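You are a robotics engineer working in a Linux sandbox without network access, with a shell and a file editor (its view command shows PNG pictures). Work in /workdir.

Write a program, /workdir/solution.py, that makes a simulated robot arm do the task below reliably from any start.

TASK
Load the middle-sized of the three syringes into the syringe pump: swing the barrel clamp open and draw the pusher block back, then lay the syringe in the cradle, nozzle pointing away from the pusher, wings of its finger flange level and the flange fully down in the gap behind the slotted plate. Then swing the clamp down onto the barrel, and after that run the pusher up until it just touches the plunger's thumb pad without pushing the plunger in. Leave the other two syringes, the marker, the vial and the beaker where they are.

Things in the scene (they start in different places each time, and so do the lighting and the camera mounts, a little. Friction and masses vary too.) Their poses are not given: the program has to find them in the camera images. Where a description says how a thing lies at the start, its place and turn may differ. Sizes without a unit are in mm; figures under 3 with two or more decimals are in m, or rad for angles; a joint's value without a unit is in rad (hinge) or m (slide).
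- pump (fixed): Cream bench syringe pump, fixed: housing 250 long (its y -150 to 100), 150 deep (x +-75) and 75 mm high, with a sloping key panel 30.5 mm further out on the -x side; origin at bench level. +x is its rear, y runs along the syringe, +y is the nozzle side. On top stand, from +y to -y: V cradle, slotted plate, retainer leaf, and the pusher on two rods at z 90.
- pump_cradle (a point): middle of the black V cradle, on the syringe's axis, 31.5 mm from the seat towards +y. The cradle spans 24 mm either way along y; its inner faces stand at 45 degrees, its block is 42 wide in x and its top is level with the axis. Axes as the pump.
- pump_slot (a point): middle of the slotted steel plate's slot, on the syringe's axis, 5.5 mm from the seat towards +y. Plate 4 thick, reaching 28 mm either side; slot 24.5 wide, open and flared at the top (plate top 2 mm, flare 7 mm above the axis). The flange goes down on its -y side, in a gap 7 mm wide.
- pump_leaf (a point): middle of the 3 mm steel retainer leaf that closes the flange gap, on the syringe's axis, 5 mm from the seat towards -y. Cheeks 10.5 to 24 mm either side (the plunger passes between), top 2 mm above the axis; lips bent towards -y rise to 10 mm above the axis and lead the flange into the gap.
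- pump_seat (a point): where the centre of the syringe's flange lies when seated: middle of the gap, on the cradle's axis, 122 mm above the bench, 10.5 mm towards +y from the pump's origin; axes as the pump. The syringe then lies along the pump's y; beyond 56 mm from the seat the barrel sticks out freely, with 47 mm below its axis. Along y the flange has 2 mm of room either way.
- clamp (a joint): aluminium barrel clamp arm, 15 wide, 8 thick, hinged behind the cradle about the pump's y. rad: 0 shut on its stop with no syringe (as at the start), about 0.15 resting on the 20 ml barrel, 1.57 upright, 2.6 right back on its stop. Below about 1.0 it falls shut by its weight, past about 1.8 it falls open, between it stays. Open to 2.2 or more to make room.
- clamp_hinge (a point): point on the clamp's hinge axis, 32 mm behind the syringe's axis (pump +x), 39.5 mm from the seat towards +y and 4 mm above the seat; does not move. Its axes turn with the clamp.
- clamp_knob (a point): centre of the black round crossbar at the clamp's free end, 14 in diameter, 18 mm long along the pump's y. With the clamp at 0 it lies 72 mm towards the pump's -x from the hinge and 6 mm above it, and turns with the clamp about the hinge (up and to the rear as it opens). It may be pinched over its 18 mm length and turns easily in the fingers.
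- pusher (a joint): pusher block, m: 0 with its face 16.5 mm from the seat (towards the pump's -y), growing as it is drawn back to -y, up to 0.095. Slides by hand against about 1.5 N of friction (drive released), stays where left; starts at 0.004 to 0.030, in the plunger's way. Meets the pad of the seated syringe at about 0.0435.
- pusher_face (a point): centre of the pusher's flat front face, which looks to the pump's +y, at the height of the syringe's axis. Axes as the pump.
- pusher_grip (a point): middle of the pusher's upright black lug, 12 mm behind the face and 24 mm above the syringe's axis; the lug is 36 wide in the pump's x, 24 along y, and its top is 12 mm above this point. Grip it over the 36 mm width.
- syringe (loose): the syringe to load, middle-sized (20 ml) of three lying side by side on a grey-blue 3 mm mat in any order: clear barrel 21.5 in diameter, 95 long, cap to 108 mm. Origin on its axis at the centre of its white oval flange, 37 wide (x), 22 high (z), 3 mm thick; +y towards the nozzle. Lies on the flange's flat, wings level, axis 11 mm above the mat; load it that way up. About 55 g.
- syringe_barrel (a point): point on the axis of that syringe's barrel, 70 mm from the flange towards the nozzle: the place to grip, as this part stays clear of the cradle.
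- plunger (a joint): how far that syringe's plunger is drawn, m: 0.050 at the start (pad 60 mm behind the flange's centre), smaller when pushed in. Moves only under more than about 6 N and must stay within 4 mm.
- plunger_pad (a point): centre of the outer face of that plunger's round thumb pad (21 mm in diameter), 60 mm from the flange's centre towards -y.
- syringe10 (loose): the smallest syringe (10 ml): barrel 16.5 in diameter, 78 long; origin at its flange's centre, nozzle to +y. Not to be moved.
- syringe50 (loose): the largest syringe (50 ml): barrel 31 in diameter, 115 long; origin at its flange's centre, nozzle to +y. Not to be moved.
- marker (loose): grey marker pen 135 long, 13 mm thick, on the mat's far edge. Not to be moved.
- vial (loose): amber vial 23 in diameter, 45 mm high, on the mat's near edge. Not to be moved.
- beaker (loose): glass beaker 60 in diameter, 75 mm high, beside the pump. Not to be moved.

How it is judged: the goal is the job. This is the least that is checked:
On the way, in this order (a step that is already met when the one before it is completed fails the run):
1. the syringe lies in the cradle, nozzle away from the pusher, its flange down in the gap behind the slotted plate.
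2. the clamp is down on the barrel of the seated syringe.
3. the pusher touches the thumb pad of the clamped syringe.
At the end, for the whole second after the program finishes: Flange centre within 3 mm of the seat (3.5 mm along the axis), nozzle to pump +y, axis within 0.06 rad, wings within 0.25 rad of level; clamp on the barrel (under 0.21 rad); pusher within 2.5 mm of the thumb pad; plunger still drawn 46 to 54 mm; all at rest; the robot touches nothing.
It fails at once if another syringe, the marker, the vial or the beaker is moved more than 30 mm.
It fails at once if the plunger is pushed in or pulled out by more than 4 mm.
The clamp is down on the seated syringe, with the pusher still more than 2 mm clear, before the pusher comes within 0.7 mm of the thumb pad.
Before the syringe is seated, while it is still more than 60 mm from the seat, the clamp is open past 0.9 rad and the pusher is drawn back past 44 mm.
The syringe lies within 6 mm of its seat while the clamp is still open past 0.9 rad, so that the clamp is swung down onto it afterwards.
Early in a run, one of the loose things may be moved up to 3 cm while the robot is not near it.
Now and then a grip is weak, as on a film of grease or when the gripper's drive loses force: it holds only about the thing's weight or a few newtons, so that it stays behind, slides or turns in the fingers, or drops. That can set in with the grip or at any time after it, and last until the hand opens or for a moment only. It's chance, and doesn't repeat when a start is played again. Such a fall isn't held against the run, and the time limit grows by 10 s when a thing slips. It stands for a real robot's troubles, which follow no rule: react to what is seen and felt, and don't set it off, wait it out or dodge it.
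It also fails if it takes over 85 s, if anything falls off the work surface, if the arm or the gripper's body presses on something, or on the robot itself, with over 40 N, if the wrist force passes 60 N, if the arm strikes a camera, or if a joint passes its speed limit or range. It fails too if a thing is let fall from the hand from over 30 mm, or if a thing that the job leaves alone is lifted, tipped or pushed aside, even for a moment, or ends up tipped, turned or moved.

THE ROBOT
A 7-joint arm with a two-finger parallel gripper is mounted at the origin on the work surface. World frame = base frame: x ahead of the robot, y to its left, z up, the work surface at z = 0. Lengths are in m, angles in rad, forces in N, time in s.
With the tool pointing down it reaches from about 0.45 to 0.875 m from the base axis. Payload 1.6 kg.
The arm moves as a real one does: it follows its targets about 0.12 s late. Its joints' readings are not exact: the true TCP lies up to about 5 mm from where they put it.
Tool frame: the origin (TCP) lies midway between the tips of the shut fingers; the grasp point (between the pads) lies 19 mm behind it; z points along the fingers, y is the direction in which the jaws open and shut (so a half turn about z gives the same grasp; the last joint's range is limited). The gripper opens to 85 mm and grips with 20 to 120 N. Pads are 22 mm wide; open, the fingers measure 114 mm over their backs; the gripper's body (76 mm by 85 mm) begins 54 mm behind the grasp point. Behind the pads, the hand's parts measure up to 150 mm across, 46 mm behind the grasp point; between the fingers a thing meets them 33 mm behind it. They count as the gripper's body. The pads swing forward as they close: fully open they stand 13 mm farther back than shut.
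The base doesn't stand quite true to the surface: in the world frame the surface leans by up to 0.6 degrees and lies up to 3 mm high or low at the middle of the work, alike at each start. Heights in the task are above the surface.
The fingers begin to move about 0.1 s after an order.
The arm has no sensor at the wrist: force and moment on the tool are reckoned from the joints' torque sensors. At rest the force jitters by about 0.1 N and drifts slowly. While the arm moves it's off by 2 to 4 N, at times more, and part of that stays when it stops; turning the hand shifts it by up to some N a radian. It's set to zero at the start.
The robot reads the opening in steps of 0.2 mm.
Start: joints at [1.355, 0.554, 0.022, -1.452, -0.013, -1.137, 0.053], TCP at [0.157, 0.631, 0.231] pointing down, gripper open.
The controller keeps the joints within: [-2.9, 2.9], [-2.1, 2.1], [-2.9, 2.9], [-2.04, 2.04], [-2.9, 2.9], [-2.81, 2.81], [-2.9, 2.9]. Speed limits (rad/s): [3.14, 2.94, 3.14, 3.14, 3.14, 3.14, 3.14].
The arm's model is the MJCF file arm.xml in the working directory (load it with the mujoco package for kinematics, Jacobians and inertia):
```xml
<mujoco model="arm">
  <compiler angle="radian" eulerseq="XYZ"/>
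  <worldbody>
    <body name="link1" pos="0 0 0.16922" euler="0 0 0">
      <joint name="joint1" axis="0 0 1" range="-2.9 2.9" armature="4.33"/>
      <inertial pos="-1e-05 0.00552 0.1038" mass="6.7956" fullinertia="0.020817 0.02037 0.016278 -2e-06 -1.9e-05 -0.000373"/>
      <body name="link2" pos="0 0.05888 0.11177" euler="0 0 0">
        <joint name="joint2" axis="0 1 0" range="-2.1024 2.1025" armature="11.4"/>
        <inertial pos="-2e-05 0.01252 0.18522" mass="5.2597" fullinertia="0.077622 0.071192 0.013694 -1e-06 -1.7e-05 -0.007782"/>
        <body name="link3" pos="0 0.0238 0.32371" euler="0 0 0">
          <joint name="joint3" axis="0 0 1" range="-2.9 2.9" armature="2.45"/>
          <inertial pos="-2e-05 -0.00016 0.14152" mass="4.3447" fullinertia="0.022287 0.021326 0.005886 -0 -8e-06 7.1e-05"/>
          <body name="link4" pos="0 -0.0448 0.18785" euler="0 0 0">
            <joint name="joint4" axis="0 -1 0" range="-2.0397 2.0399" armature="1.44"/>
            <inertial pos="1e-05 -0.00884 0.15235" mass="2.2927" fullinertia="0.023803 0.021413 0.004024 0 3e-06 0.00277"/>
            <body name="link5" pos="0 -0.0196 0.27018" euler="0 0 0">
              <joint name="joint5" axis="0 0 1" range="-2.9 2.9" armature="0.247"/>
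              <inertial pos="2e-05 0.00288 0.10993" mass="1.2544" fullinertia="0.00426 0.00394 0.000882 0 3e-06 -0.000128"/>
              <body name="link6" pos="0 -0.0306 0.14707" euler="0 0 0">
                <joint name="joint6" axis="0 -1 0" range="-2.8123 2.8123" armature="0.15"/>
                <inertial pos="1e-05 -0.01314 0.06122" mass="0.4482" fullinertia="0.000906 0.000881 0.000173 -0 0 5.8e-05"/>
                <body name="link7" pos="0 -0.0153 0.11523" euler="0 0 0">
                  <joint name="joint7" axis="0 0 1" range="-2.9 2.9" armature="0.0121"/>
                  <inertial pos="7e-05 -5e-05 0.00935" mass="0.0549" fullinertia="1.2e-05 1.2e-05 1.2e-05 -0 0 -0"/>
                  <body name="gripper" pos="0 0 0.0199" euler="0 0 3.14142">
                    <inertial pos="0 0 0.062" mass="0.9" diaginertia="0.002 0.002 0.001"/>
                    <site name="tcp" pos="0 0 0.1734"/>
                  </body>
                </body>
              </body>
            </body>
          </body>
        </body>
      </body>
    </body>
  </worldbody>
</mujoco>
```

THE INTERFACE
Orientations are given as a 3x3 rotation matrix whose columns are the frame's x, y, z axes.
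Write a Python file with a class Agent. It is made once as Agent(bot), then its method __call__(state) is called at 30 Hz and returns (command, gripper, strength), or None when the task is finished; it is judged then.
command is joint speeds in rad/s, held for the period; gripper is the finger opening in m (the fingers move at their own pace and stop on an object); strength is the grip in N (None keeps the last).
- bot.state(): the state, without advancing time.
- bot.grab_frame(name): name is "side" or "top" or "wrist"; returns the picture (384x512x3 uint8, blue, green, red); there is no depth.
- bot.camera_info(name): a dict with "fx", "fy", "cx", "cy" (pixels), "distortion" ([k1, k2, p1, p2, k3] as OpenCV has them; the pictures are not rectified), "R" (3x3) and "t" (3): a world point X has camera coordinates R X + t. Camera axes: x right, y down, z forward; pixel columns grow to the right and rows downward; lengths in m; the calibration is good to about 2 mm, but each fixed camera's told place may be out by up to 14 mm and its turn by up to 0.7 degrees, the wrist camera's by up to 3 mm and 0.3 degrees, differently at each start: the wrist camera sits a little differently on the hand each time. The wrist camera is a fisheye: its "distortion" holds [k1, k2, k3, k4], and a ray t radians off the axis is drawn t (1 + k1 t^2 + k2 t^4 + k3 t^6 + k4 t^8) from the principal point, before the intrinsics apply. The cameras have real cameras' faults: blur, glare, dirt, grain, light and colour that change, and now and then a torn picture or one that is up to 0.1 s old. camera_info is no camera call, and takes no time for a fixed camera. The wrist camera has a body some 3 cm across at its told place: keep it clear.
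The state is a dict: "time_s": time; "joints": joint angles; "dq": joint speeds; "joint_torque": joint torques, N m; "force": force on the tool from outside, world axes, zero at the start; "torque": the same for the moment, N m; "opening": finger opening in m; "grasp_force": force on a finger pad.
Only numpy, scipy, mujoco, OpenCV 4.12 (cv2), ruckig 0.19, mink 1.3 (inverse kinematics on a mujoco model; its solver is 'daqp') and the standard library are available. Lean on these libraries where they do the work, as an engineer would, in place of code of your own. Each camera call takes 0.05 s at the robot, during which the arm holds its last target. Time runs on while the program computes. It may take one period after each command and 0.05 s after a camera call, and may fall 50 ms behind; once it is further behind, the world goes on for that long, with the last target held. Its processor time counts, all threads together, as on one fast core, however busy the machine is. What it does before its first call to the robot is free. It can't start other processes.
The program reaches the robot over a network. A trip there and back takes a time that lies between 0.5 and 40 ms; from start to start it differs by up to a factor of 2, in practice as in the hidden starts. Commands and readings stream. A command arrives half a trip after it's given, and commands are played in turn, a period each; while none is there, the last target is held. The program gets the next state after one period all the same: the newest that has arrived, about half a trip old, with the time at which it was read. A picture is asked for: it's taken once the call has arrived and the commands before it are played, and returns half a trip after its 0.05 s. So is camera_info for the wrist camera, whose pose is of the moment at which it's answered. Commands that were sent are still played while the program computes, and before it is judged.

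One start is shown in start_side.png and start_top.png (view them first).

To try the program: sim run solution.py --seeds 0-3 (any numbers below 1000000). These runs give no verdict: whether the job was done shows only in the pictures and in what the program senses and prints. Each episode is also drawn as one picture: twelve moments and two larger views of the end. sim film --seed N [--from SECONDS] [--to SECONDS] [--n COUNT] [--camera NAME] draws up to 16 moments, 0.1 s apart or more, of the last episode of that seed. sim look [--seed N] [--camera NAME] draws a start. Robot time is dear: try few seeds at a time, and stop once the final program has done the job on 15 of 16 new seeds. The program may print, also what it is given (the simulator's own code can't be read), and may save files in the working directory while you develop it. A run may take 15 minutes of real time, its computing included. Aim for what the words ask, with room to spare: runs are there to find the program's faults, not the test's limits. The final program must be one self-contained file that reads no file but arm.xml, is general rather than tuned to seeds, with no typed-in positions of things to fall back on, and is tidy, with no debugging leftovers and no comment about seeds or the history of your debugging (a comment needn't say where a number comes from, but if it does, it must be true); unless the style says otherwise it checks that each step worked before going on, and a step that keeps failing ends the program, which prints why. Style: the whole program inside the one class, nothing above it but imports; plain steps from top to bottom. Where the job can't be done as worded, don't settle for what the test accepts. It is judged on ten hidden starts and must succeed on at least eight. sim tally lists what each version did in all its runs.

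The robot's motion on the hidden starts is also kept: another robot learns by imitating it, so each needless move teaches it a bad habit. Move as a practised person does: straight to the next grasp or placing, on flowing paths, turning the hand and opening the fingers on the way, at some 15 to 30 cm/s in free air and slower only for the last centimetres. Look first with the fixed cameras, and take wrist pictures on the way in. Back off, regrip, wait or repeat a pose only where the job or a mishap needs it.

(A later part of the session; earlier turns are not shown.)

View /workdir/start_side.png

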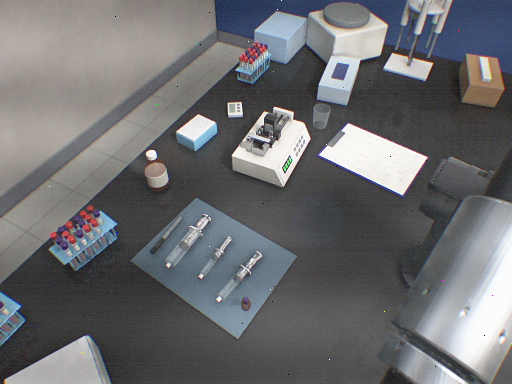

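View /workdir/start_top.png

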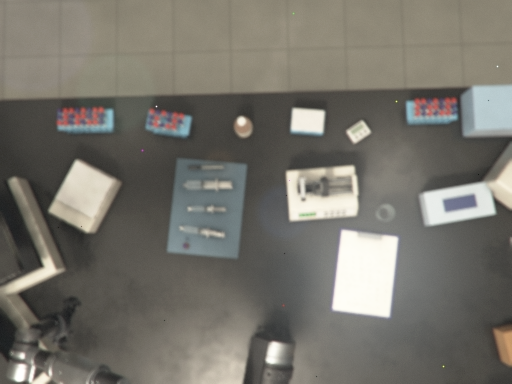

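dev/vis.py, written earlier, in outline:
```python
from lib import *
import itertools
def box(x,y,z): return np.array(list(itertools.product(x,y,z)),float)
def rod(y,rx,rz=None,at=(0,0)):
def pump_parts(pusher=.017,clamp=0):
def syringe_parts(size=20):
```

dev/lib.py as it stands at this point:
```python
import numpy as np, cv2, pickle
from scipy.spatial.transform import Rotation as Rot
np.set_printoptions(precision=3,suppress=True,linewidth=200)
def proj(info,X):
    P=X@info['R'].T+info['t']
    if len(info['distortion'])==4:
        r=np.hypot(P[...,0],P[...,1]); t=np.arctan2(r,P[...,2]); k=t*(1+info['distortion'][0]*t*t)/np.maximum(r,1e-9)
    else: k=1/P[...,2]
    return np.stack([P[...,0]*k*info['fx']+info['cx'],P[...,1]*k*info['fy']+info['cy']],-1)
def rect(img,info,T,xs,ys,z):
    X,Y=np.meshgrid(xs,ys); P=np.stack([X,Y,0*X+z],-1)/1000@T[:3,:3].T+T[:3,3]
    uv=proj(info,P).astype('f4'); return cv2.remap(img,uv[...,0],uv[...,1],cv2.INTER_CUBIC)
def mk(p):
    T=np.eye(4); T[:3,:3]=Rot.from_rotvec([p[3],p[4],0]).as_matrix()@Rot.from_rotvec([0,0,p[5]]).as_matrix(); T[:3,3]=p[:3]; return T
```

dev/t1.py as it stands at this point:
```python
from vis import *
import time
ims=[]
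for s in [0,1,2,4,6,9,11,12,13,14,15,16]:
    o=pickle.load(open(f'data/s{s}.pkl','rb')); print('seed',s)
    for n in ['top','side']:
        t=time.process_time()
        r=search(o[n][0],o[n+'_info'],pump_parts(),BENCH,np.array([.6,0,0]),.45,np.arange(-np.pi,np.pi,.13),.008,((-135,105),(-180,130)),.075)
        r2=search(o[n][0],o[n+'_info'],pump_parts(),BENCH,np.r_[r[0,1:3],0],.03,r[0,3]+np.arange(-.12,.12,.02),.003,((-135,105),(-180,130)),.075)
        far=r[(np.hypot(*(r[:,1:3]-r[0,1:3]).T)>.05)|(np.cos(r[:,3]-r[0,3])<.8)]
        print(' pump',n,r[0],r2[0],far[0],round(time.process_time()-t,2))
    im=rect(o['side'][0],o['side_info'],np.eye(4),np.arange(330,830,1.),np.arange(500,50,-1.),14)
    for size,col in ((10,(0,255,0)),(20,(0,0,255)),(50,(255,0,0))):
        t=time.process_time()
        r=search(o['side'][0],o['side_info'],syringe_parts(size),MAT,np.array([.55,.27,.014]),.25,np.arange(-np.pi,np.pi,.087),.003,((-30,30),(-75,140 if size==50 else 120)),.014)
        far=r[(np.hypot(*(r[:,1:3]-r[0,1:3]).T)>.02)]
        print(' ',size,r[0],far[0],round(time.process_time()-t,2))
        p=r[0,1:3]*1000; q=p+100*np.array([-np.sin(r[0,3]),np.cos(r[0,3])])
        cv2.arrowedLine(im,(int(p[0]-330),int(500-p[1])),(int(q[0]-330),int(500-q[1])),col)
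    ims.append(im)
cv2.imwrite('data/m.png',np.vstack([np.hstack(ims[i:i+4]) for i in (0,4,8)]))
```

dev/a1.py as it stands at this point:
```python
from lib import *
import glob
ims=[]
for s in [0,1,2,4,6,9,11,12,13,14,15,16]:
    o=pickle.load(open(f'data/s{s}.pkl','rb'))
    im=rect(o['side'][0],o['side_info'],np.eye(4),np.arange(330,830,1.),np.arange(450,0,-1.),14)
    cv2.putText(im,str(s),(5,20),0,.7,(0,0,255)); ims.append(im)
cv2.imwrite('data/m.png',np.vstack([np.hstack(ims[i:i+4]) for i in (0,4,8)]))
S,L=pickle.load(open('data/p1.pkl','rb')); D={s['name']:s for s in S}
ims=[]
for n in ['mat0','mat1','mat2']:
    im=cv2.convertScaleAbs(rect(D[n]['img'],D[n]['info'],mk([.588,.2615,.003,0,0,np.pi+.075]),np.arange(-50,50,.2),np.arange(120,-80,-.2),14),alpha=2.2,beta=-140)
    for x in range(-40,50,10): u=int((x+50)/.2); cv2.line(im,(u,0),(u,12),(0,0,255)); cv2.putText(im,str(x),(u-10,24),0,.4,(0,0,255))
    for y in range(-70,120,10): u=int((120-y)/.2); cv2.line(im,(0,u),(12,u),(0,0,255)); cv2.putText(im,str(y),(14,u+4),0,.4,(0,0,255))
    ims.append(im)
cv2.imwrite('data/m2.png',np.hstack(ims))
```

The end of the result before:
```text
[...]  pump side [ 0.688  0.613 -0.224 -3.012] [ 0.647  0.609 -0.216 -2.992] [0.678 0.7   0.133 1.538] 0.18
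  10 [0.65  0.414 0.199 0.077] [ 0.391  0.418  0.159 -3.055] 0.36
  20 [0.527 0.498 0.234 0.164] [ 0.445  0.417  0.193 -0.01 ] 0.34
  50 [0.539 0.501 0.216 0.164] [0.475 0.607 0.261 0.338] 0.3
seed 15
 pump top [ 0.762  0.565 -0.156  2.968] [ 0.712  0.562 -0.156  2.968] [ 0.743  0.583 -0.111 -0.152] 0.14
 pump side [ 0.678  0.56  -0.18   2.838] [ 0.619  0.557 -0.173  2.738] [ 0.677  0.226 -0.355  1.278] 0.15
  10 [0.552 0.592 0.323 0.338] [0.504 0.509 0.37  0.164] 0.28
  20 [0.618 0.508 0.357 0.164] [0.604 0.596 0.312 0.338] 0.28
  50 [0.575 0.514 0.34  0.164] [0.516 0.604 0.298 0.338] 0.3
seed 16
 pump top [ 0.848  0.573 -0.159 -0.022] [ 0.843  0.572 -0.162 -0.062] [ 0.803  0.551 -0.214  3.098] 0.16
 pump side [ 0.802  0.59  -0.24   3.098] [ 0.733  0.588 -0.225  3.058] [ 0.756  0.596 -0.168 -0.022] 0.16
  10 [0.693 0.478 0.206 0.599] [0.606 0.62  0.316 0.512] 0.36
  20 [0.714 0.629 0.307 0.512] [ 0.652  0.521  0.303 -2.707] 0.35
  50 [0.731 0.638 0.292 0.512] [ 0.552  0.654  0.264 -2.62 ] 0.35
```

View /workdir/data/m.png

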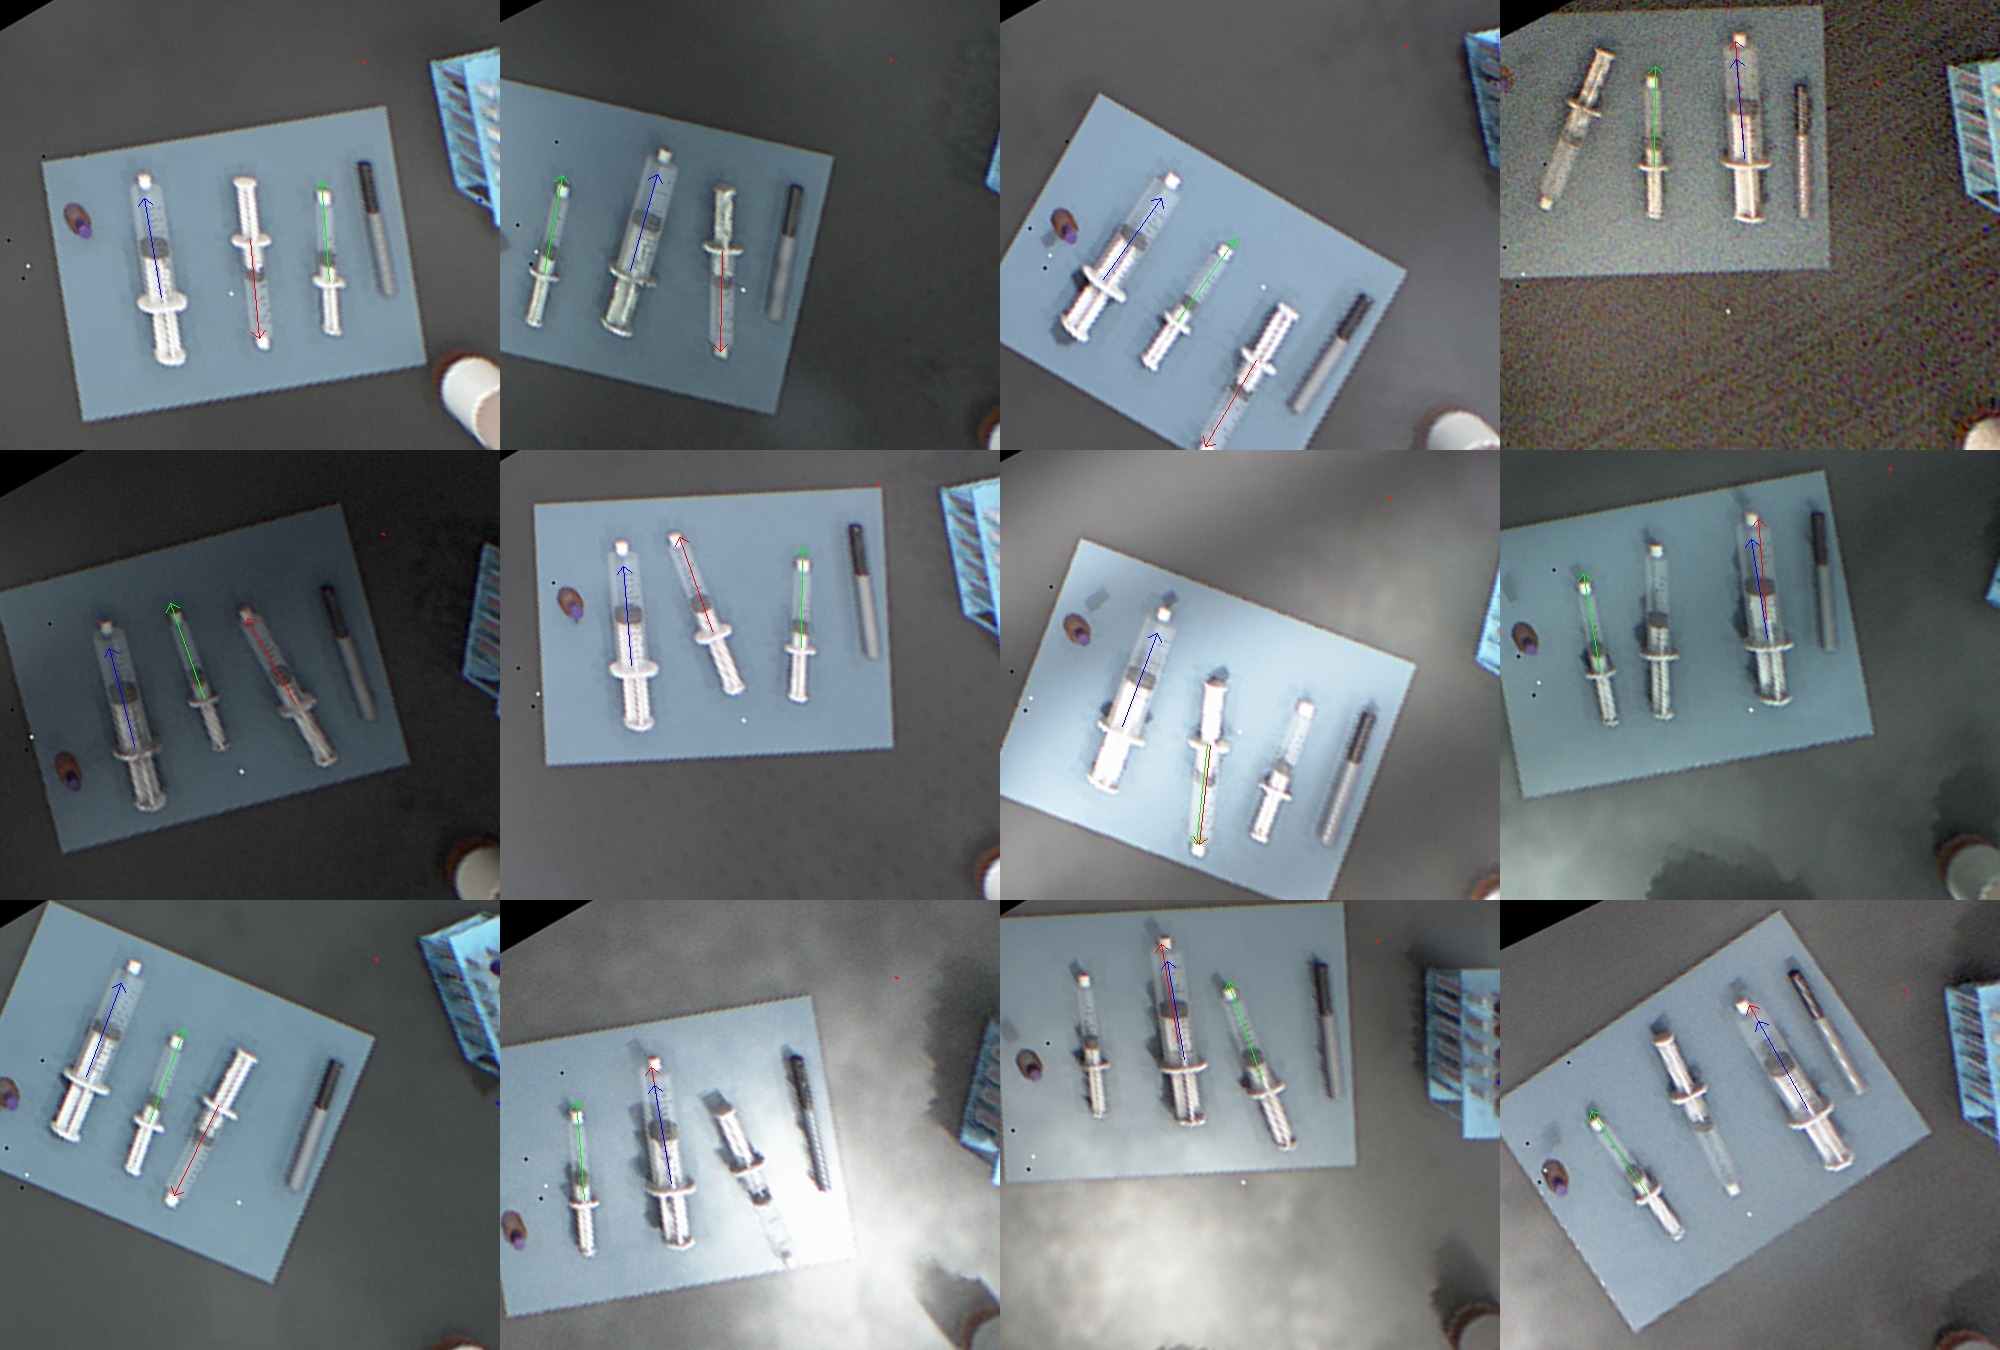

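```bash
cd /workdir; cat > dev/t2.py <<'E'
from vis import *
# average appearance of each size from the clear starts
ims=[]
for size in (10,20,50):
  row=[]
  for s in [0,1,2,6,9,13]:
    o=pickle.load(open(f'data/s{s}.pkl','rb'))
    r=search(o['side'][0],o['side_info'],syringe_parts(size),MAT,np.array([.55,.27,.014]),.25,np.arange(-np.pi,np.pi,.087),.003,((-30,30),(-75,140 if size==50 else 120)),.014)
    r=search(o['side'][0],o['side_info'],syringe_parts(size),MAT,np.r_[r[0,1:3],.014],.01,r[0,3]+np.arange(-.1,.1,.01),.001,((-30,30),(-75,140 if size==50 else 120)),.014)
    im=rect(o['side'][0],o['side_info'],mk([*r[0,1:3],0,0,0,r[0,3]]),np.arange(-35,35,.4),np.arange(150,-90,-.4),{10:11.5,20:14,50:19}[size])
    for y in range(-80,150,10): u=int((150-y)/.4); cv2.line(im,(0,u),(8,u),(0,0,255)); cv2.putText(im,str(y),(9,u+4),0,.35,(0,0,255))
    row.append(im)
  ims.append(np.hstack(row))
o=pickle.load(open(f'data/s9.pkl','rb'))
ims.append(cv2.resize(o['side'][0][90:220,200:350],(1050,600+0),interpolation=cv2.INTER_CUBIC))
cv2.imwrite('data/m.png',np.vstack([np.hstack(ims[:2]),np.hstack(ims[2:])]))
E
python dev/t2.py
```

View /workdir/data/m.png

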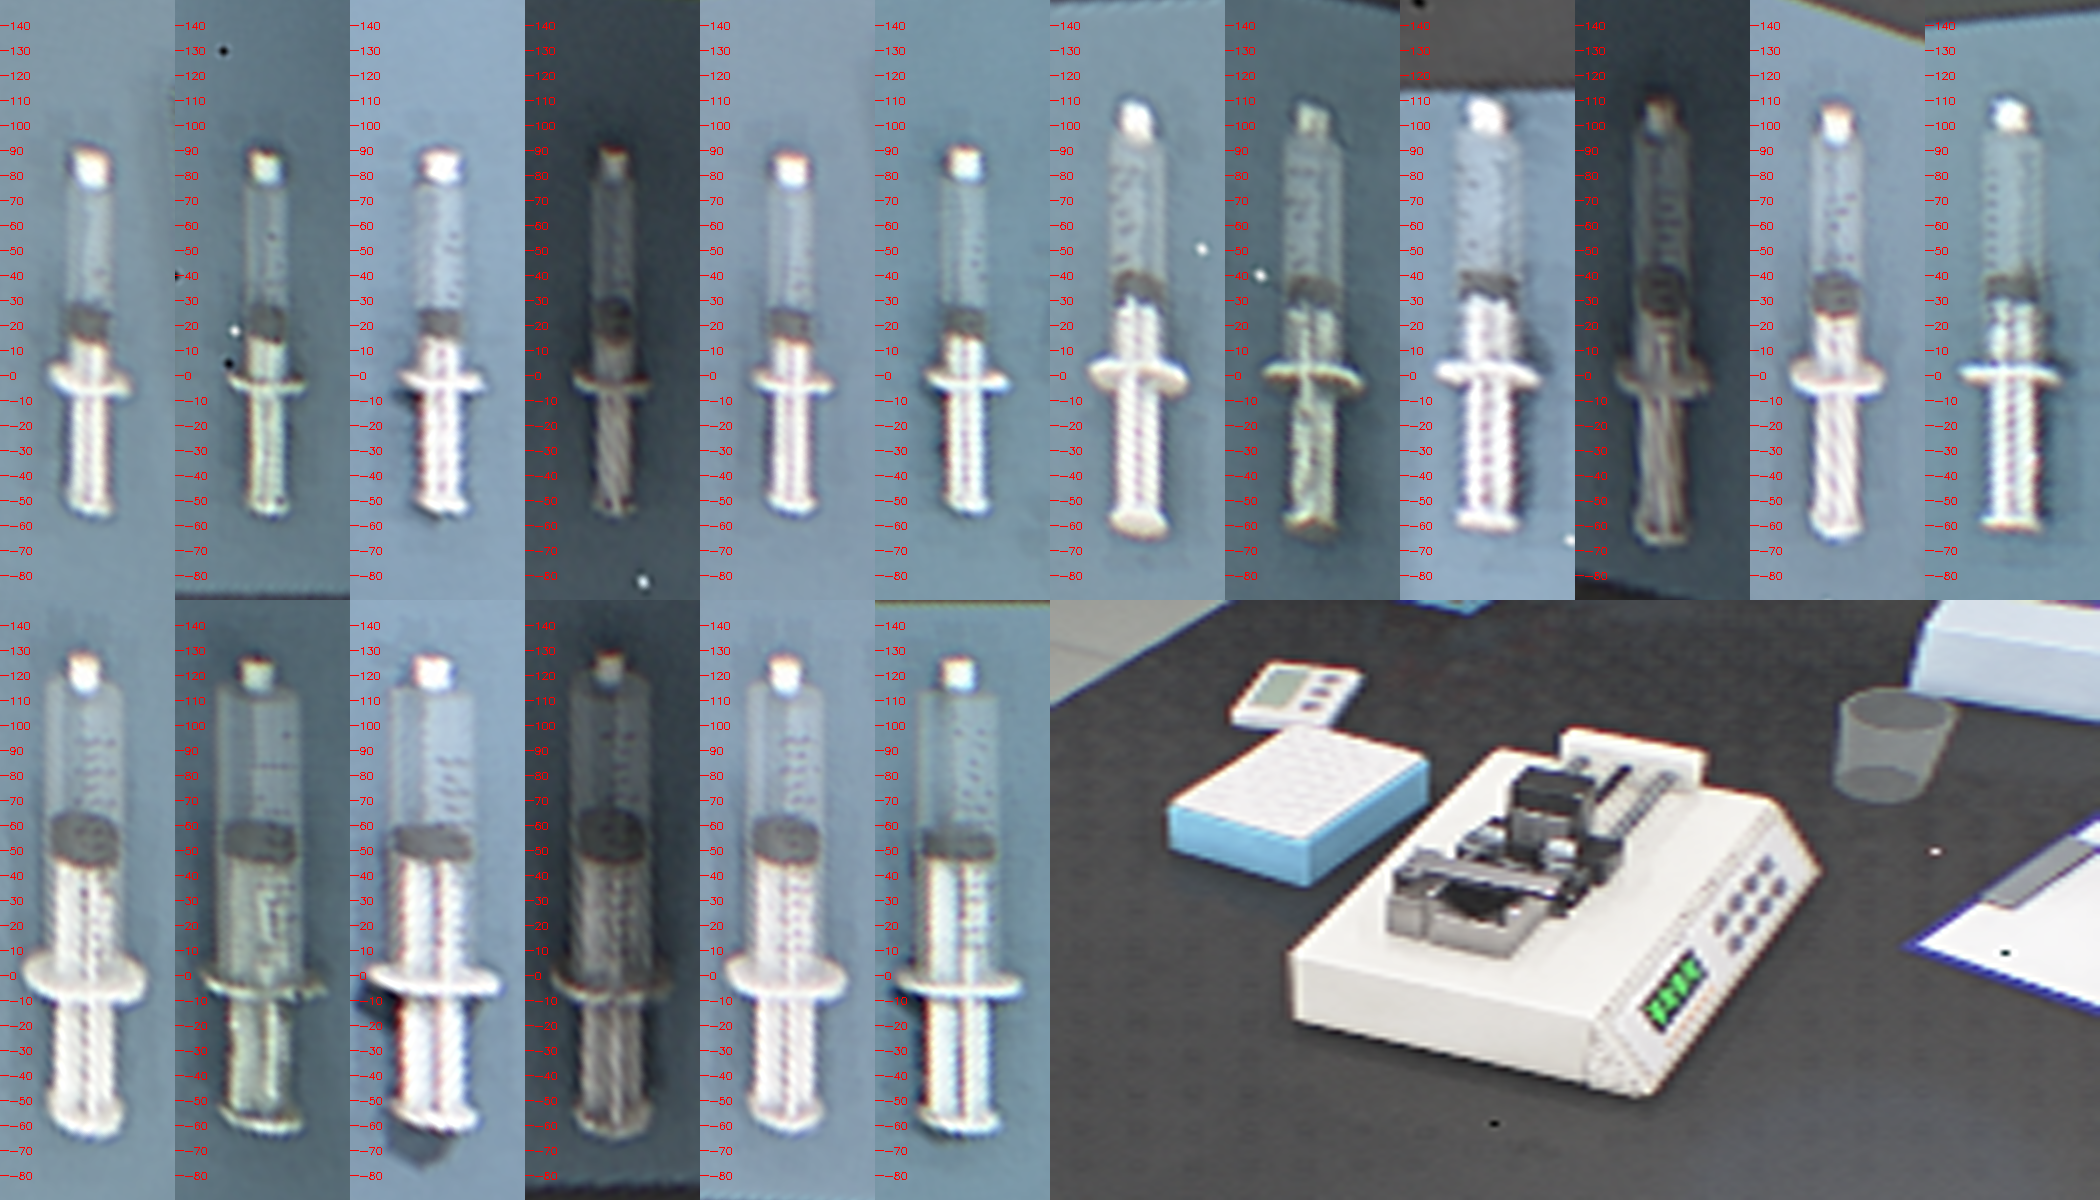

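```bash
cd /workdir; cat > dev/vis.py <<'E'
from lib import *
import itertools
cv2.setNumThreads(1)
def box(x,y,z): return np.array(list(itertools.product(x,y,z)),float)
def rod(y,rx,rz=None,at=(0,0)):
    a=np.linspace(0,2*np.pi,24,endpoint=False)
    return np.vstack([np.c_[at[0]+rx*np.cos(a),np.full(24,e),at[1]+(rz or rx)*np.sin(a)] for e in y])
WHITE,BLACK,STEEL,BENCH,MAT,CLEAR,RUBBER,GREEN=(220,220,220),(50,50,50),(150,150,150),(80,80,80),(170,150,125),(180,165,150),(95,95,95),(40,150,40)
def pump_parts(pusher=.017,clamp=0):
    f=-6-pusher*1000
    c,s=np.cos(clamp),np.sin(clamp)
    sw=lambda P:P@np.array([[c,0,-s],[0,1,0],[s,0,c]])+[32,0,126]
    return [(np.vstack([box((-75,75),(-150,100),(0,75)),box((-105.5,),(-150,100),(0,10))]),WHITE),
      (np.vstack([box((-83,),(5,67),(59,)),box((-93,),(5,67),(37,))]),GREEN),
      (box((-36,36),(-150,-138),(75,104)),WHITE),
      (rod((-138,4),5,at=(20,90)),STEEL),(rod((-138,4),5,at=(-20,90)),STEEL),
      (rod((-138,4),3,at=(0,90)),BLACK),
      (box((-32,32),(f-24,f),(80,104)),BLACK),
      (box((-24,24),(2,66),(75,122)),STEEL),
      (box((-17.5,17.5),(18,66),(122,)),BLACK),
      (sw(box((-66,8),(42.5,57.5),(2,10))),WHITE),
      (sw(rod((41,59),7,at=(-72,6))),BLACK),
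      (box((-18,18),(f-24,f),(104,158)),BLACK)]
def syringe_parts(size=20):
    r,L,wing,stop,pad={10:(8.25,78,15,22,-52),20:(10.75,95,18.5,32.5,-60),50:(15.5,115,25,55,-56)}[size]
    return [(rod((0,L),r),CLEAR),(rod((pad,stop),r*.78),WHITE),(rod((stop-4.5,stop+4.5),r-1),RUBBER),(rod((L,L+13),5.5),WHITE),(rod((-1.5,1.5),wing,r+.25),WHITE),(rod((pad,pad+2.5),r-.25),WHITE)]
O=dict(cw=1.,sg=3.,norm=0,floor=3.)
def feat(f):
    f=cv2.transform(f,np.array([[0,.5,.5],[-O['cw'],0,O['cw']],[-O['cw']/2,O['cw'],-O['cw']/2]]))
    f=f-cv2.GaussianBlur(f,(0,0),O['sg'])
    if O['norm']:
        e=cv2.GaussianBlur((f*f).sum(2),(0,0),O['norm']); f=f/np.sqrt(e+O['floor']**2)[...,None]
    return f
def search(img,cam,parts,ground,centre,reach,yaws,px,window,height,k=1):
    eye=-cam['R'].T@cam['t']
    (x0,x1),(y0,y1)=window
    half=reach+np.hypot(max(-x0,x1),max(-y0,y1))/1000
    g=np.arange(-half,half,px); X,Y=np.meshgrid(centre[0]+g,centre[1]+g)
    uv=proj(cam,np.stack([X,Y,0*X+height],-1)).astype('f4')
    step=np.linalg.norm(uv[len(g)//2,len(g)//2]-uv[len(g)//2+1,len(g)//2+1])/1.41
    f=cv2.GaussianBlur(img.astype('f4'),(0,0),max(.4,.5*step))
    plan=feat(cv2.remap(f,uv[...,0],uv[...,1],cv2.INTER_LINEAR,borderMode=cv2.BORDER_REPLICATE))
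    n=int(reach/px); w,h=int((x1-x0)/1000/px),int((y1-y0)/1000/px); lo=np.array([x0,y0])/1000
    out=[]
    for yaw in yaws:
        c,s=np.cos(yaw),np.sin(yaw); R=np.array([[c,-s,0],[s,c,0],[0,0,1]])
        e=R.T@(eye-centre); K=3
        t=np.full((h*K,w*K,3),ground,'f4')
        for P,shade in parts:
            P=P/1000; F=e[:2]+(P[:,:2]-e[:2])*((height-centre[2]-e[2])/(P[:,2:]-e[2]))
            cv2.fillConvexPoly(t,cv2.convexHull(np.int32(((F-lo)/px*K+1)*16)),shade,8,4)
        t=feat(cv2.GaussianBlur(cv2.resize(t,(w,h),interpolation=cv2.INTER_AREA),(0,0),.6))
        M=np.c_[R[:2,:2],(R[:2,:2]@(lo-n*px)+half)/px]
        v=cv2.warpAffine(plan,M,(w+2*n,h+2*n),flags=cv2.INTER_LINEAR|cv2.WARP_INVERSE_MAP,borderMode=cv2.BORDER_REPLICATE)
        m=cv2.matchTemplate(v,t,cv2.TM_CCOEFF_NORMED)
        for i in range(k):
            _,sc,_,at=cv2.minMaxLoc(m); cv2.circle(m,at,int(.025/px),-1,-1)
            out.append((sc,*(centre[:2]+R[:2,:2]@((np.array(at)-n)*px)),yaw))
    return np.array(sorted(out,reverse=True))
E
cat > dev/t1.py <<'E'
from vis import *
import time,sys
from multiprocessing import Pool
GT={0:(.581,.261,-3.055),1:(.553,.249,3.12),2:(.587,.139,2.6),4:(.414,.393,2.774),6:(.626,.244,.512),9:(.543,.318,.338),11:(.54,.205,3.035),12:(.49,.298,0),13:(.548,.294,2.687),14:(.578,.24,-2.75),15:(.596,.312,.338),16:(.521,.303,-2.707)}
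def one(a):
    s,opt=a; O.update(opt)
    o=pickle.load(open(f'data/s{s}.pkl','rb')); pm=[]
    for n in ['top','side']:
        r=search(o[n][0],o[n+'_info'],pump_parts(),BENCH,np.array([.6,0,0]),.4,np.arange(-np.pi,np.pi,.1),.007,((-135,105),(-180,130)),.075)
        ok=(np.hypot(r[:,1]-.58,r[:,2]+.13)<.09)&(abs(r[:,3])<.35)
        pm.append(r[ok,0].max()-r[~ok,0].max())
    C=[]
    for size in (10,20,50):
        r=search(o['side'][0],o['side_info'],syringe_parts(size),MAT,np.array([.55,.27,.014]),.21,np.arange(-np.pi,np.pi,.07),.003,((-33,33),(-75,140 if size==50 else 120)),.014,3)[:40]
        C.append(np.c_[r,r[:,1]-.03*np.sin(r[:,3]),r[:,2]+.03*np.cos(r[:,3])])
    a,b,c=C[0][:,None,None],C[1][None,:,None],C[2][None,None]
    far=lambda p,q:np.linalg.norm(p[...,4:]-q[...,4:],axis=-1)>.04
    tot=((a+b+c)[...,0]*far(a,b)*far(a,c)*far(b,c)).max((0,2))
    ok=(np.hypot(C[1][:,1]-GT[s][0],C[1][:,2]-GT[s][1])<.015)&(np.cos(C[1][:,3]-GT[s][2])>.95)
    return pm+[np.r_[tot[ok],0].max()-np.r_[tot[~ok],0].max(),np.r_[C[1][ok,0],0].max()-C[1][~ok,0].max()]
np.set_printoptions(precision=2)
with Pool(4) as p:
  for opt in [dict(cw=1,sg=3,norm=0),dict(cw=2,sg=3,norm=0),dict(cw=1,sg=2,norm=3,floor=5),dict(cw=2,sg=2,norm=3,floor=5),dict(cw=2,sg=3,norm=3,floor=8),dict(cw=3,sg=3,norm=4,floor=8),dict(cw=2,sg=1.5,norm=2,floor=4)]:
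    print(opt); print(np.array(p.map(one,[(s,opt) for s in GT])).T)
E
python dev/t1.py
```

```text
{'cw': 1, 'sg': 3, 'norm': 0}
[[ 0.23  0.22  0.18  0.24  0.25  0.26  0.25  0.16  0.2   0.12  0.13  0.22]
 [ 0.18  0.1   0.19  0.17  0.16  0.05  0.07  0.15  0.19  0.08  0.12  0.14]
 [ 0.26  0.23  0.23  0.15  0.26  0.34  0.18  0.21  0.22 -0.02  0.12  0.15]
 [ 0.25  0.15  0.23  0.06  0.21  0.25  0.18  0.14  0.2  -0.09  0.07  0.14]]
{'cw': 2, 'sg': 3, 'norm': 0}
[[ 0.22  0.2   0.16  0.22  0.24  0.25  0.22  0.14  0.18  0.1   0.12  0.2 ]
 [ 0.2   0.13  0.18  0.17  0.17  0.07  0.06  0.13  0.19  0.08  0.12  0.14]
 [ 0.31  0.3   0.25  0.21  0.3   0.37  0.29  0.22  0.27  0.01  0.21  0.21]
 [ 0.27  0.23  0.24  0.14  0.28  0.29  0.24  0.19  0.27 -0.06  0.15  0.2 ]]
{'cw': 1, 'sg': 2, 'norm': 3, 'floor': 5}
[[ 0.24  0.22  0.22  0.2   0.25  0.26  0.26  0.19  0.21  0.12  0.11  0.26]
 [ 0.2   0.14  0.18  0.19  0.2   0.1   0.09  0.08  0.18  0.1   0.13  0.14]
 [ 0.32  0.3   0.3   0.19  0.3   0.38  0.3   0.24  0.3   0.02  0.16  0.24]
 [ 0.28  0.23  0.3   0.11  0.28  0.31  0.3   0.19  0.23 -0.    0.13  0.22]]
{'cw': 2, 'sg': 2, 'norm': 3, 'floor': 5}
[[0.24 0.23 0.22 0.21 0.25 0.26 0.26 0.19 0.2  0.13 0.13 0.25]
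 [0.19 0.13 0.17 0.18 0.2  0.11 0.1  0.08 0.18 0.1  0.14 0.14]
 [0.3  0.31 0.31 0.18 0.32 0.3  0.3  0.23 0.31 0.07 0.23 0.25]
 [0.29 0.3  0.29 0.13 0.32 0.3  0.3  0.23 0.3  0.04 0.21 0.23]]
{'cw': 2, 'sg': 3, 'norm': 3, 'floor': 8}
[[ 0.23  0.21  0.17  0.22  0.25  0.24  0.23  0.13  0.18  0.09  0.08  0.19]
 [ 0.19  0.12  0.16  0.17  0.16  0.12  0.08  0.06  0.17  0.11  0.13  0.13]
 [ 0.28  0.27  0.29  0.17  0.29  0.32  0.27  0.22  0.27  0.04  0.23  0.21]
 [ 0.26  0.26  0.24  0.11  0.29  0.31  0.25  0.22  0.26 -0.06  0.16  0.2 ]]
{'cw': 3, 'sg': 3, 'norm': 4, 'floor': 8}
[[ 0.23  0.21  0.16  0.22  0.24  0.24  0.22  0.14  0.17  0.1   0.1   0.19]
 [ 0.19  0.13  0.17  0.17  0.17  0.13  0.08  0.08  0.17  0.11  0.13  0.13]
 [ 0.26  0.26  0.26  0.14  0.29  0.27  0.25  0.23  0.24 -0.07  0.22  0.22]
 [ 0.24  0.26  0.19  0.14  0.29  0.27  0.24  0.22  0.22 -0.12  0.21  0.2 ]]
{'cw': 2, 'sg': 1.5, 'norm': 2, 'floor': 4}
[[0.24 0.23 0.24 0.17 0.24 0.26 0.27 0.22 0.19 0.13 0.13 0.26]
 [0.17 0.14 0.16 0.16 0.21 0.1  0.1  0.07 0.17 0.09 0.09 0.13]
 [0.28 0.31 0.29 0.14 0.32 0.27 0.3  0.22 0.3  0.05 0.22 0.22]
 [0.28 0.3  0.29 0.09 0.32 0.27 0.3  0.22 0.26 0.05 0.22 0.21]]
```

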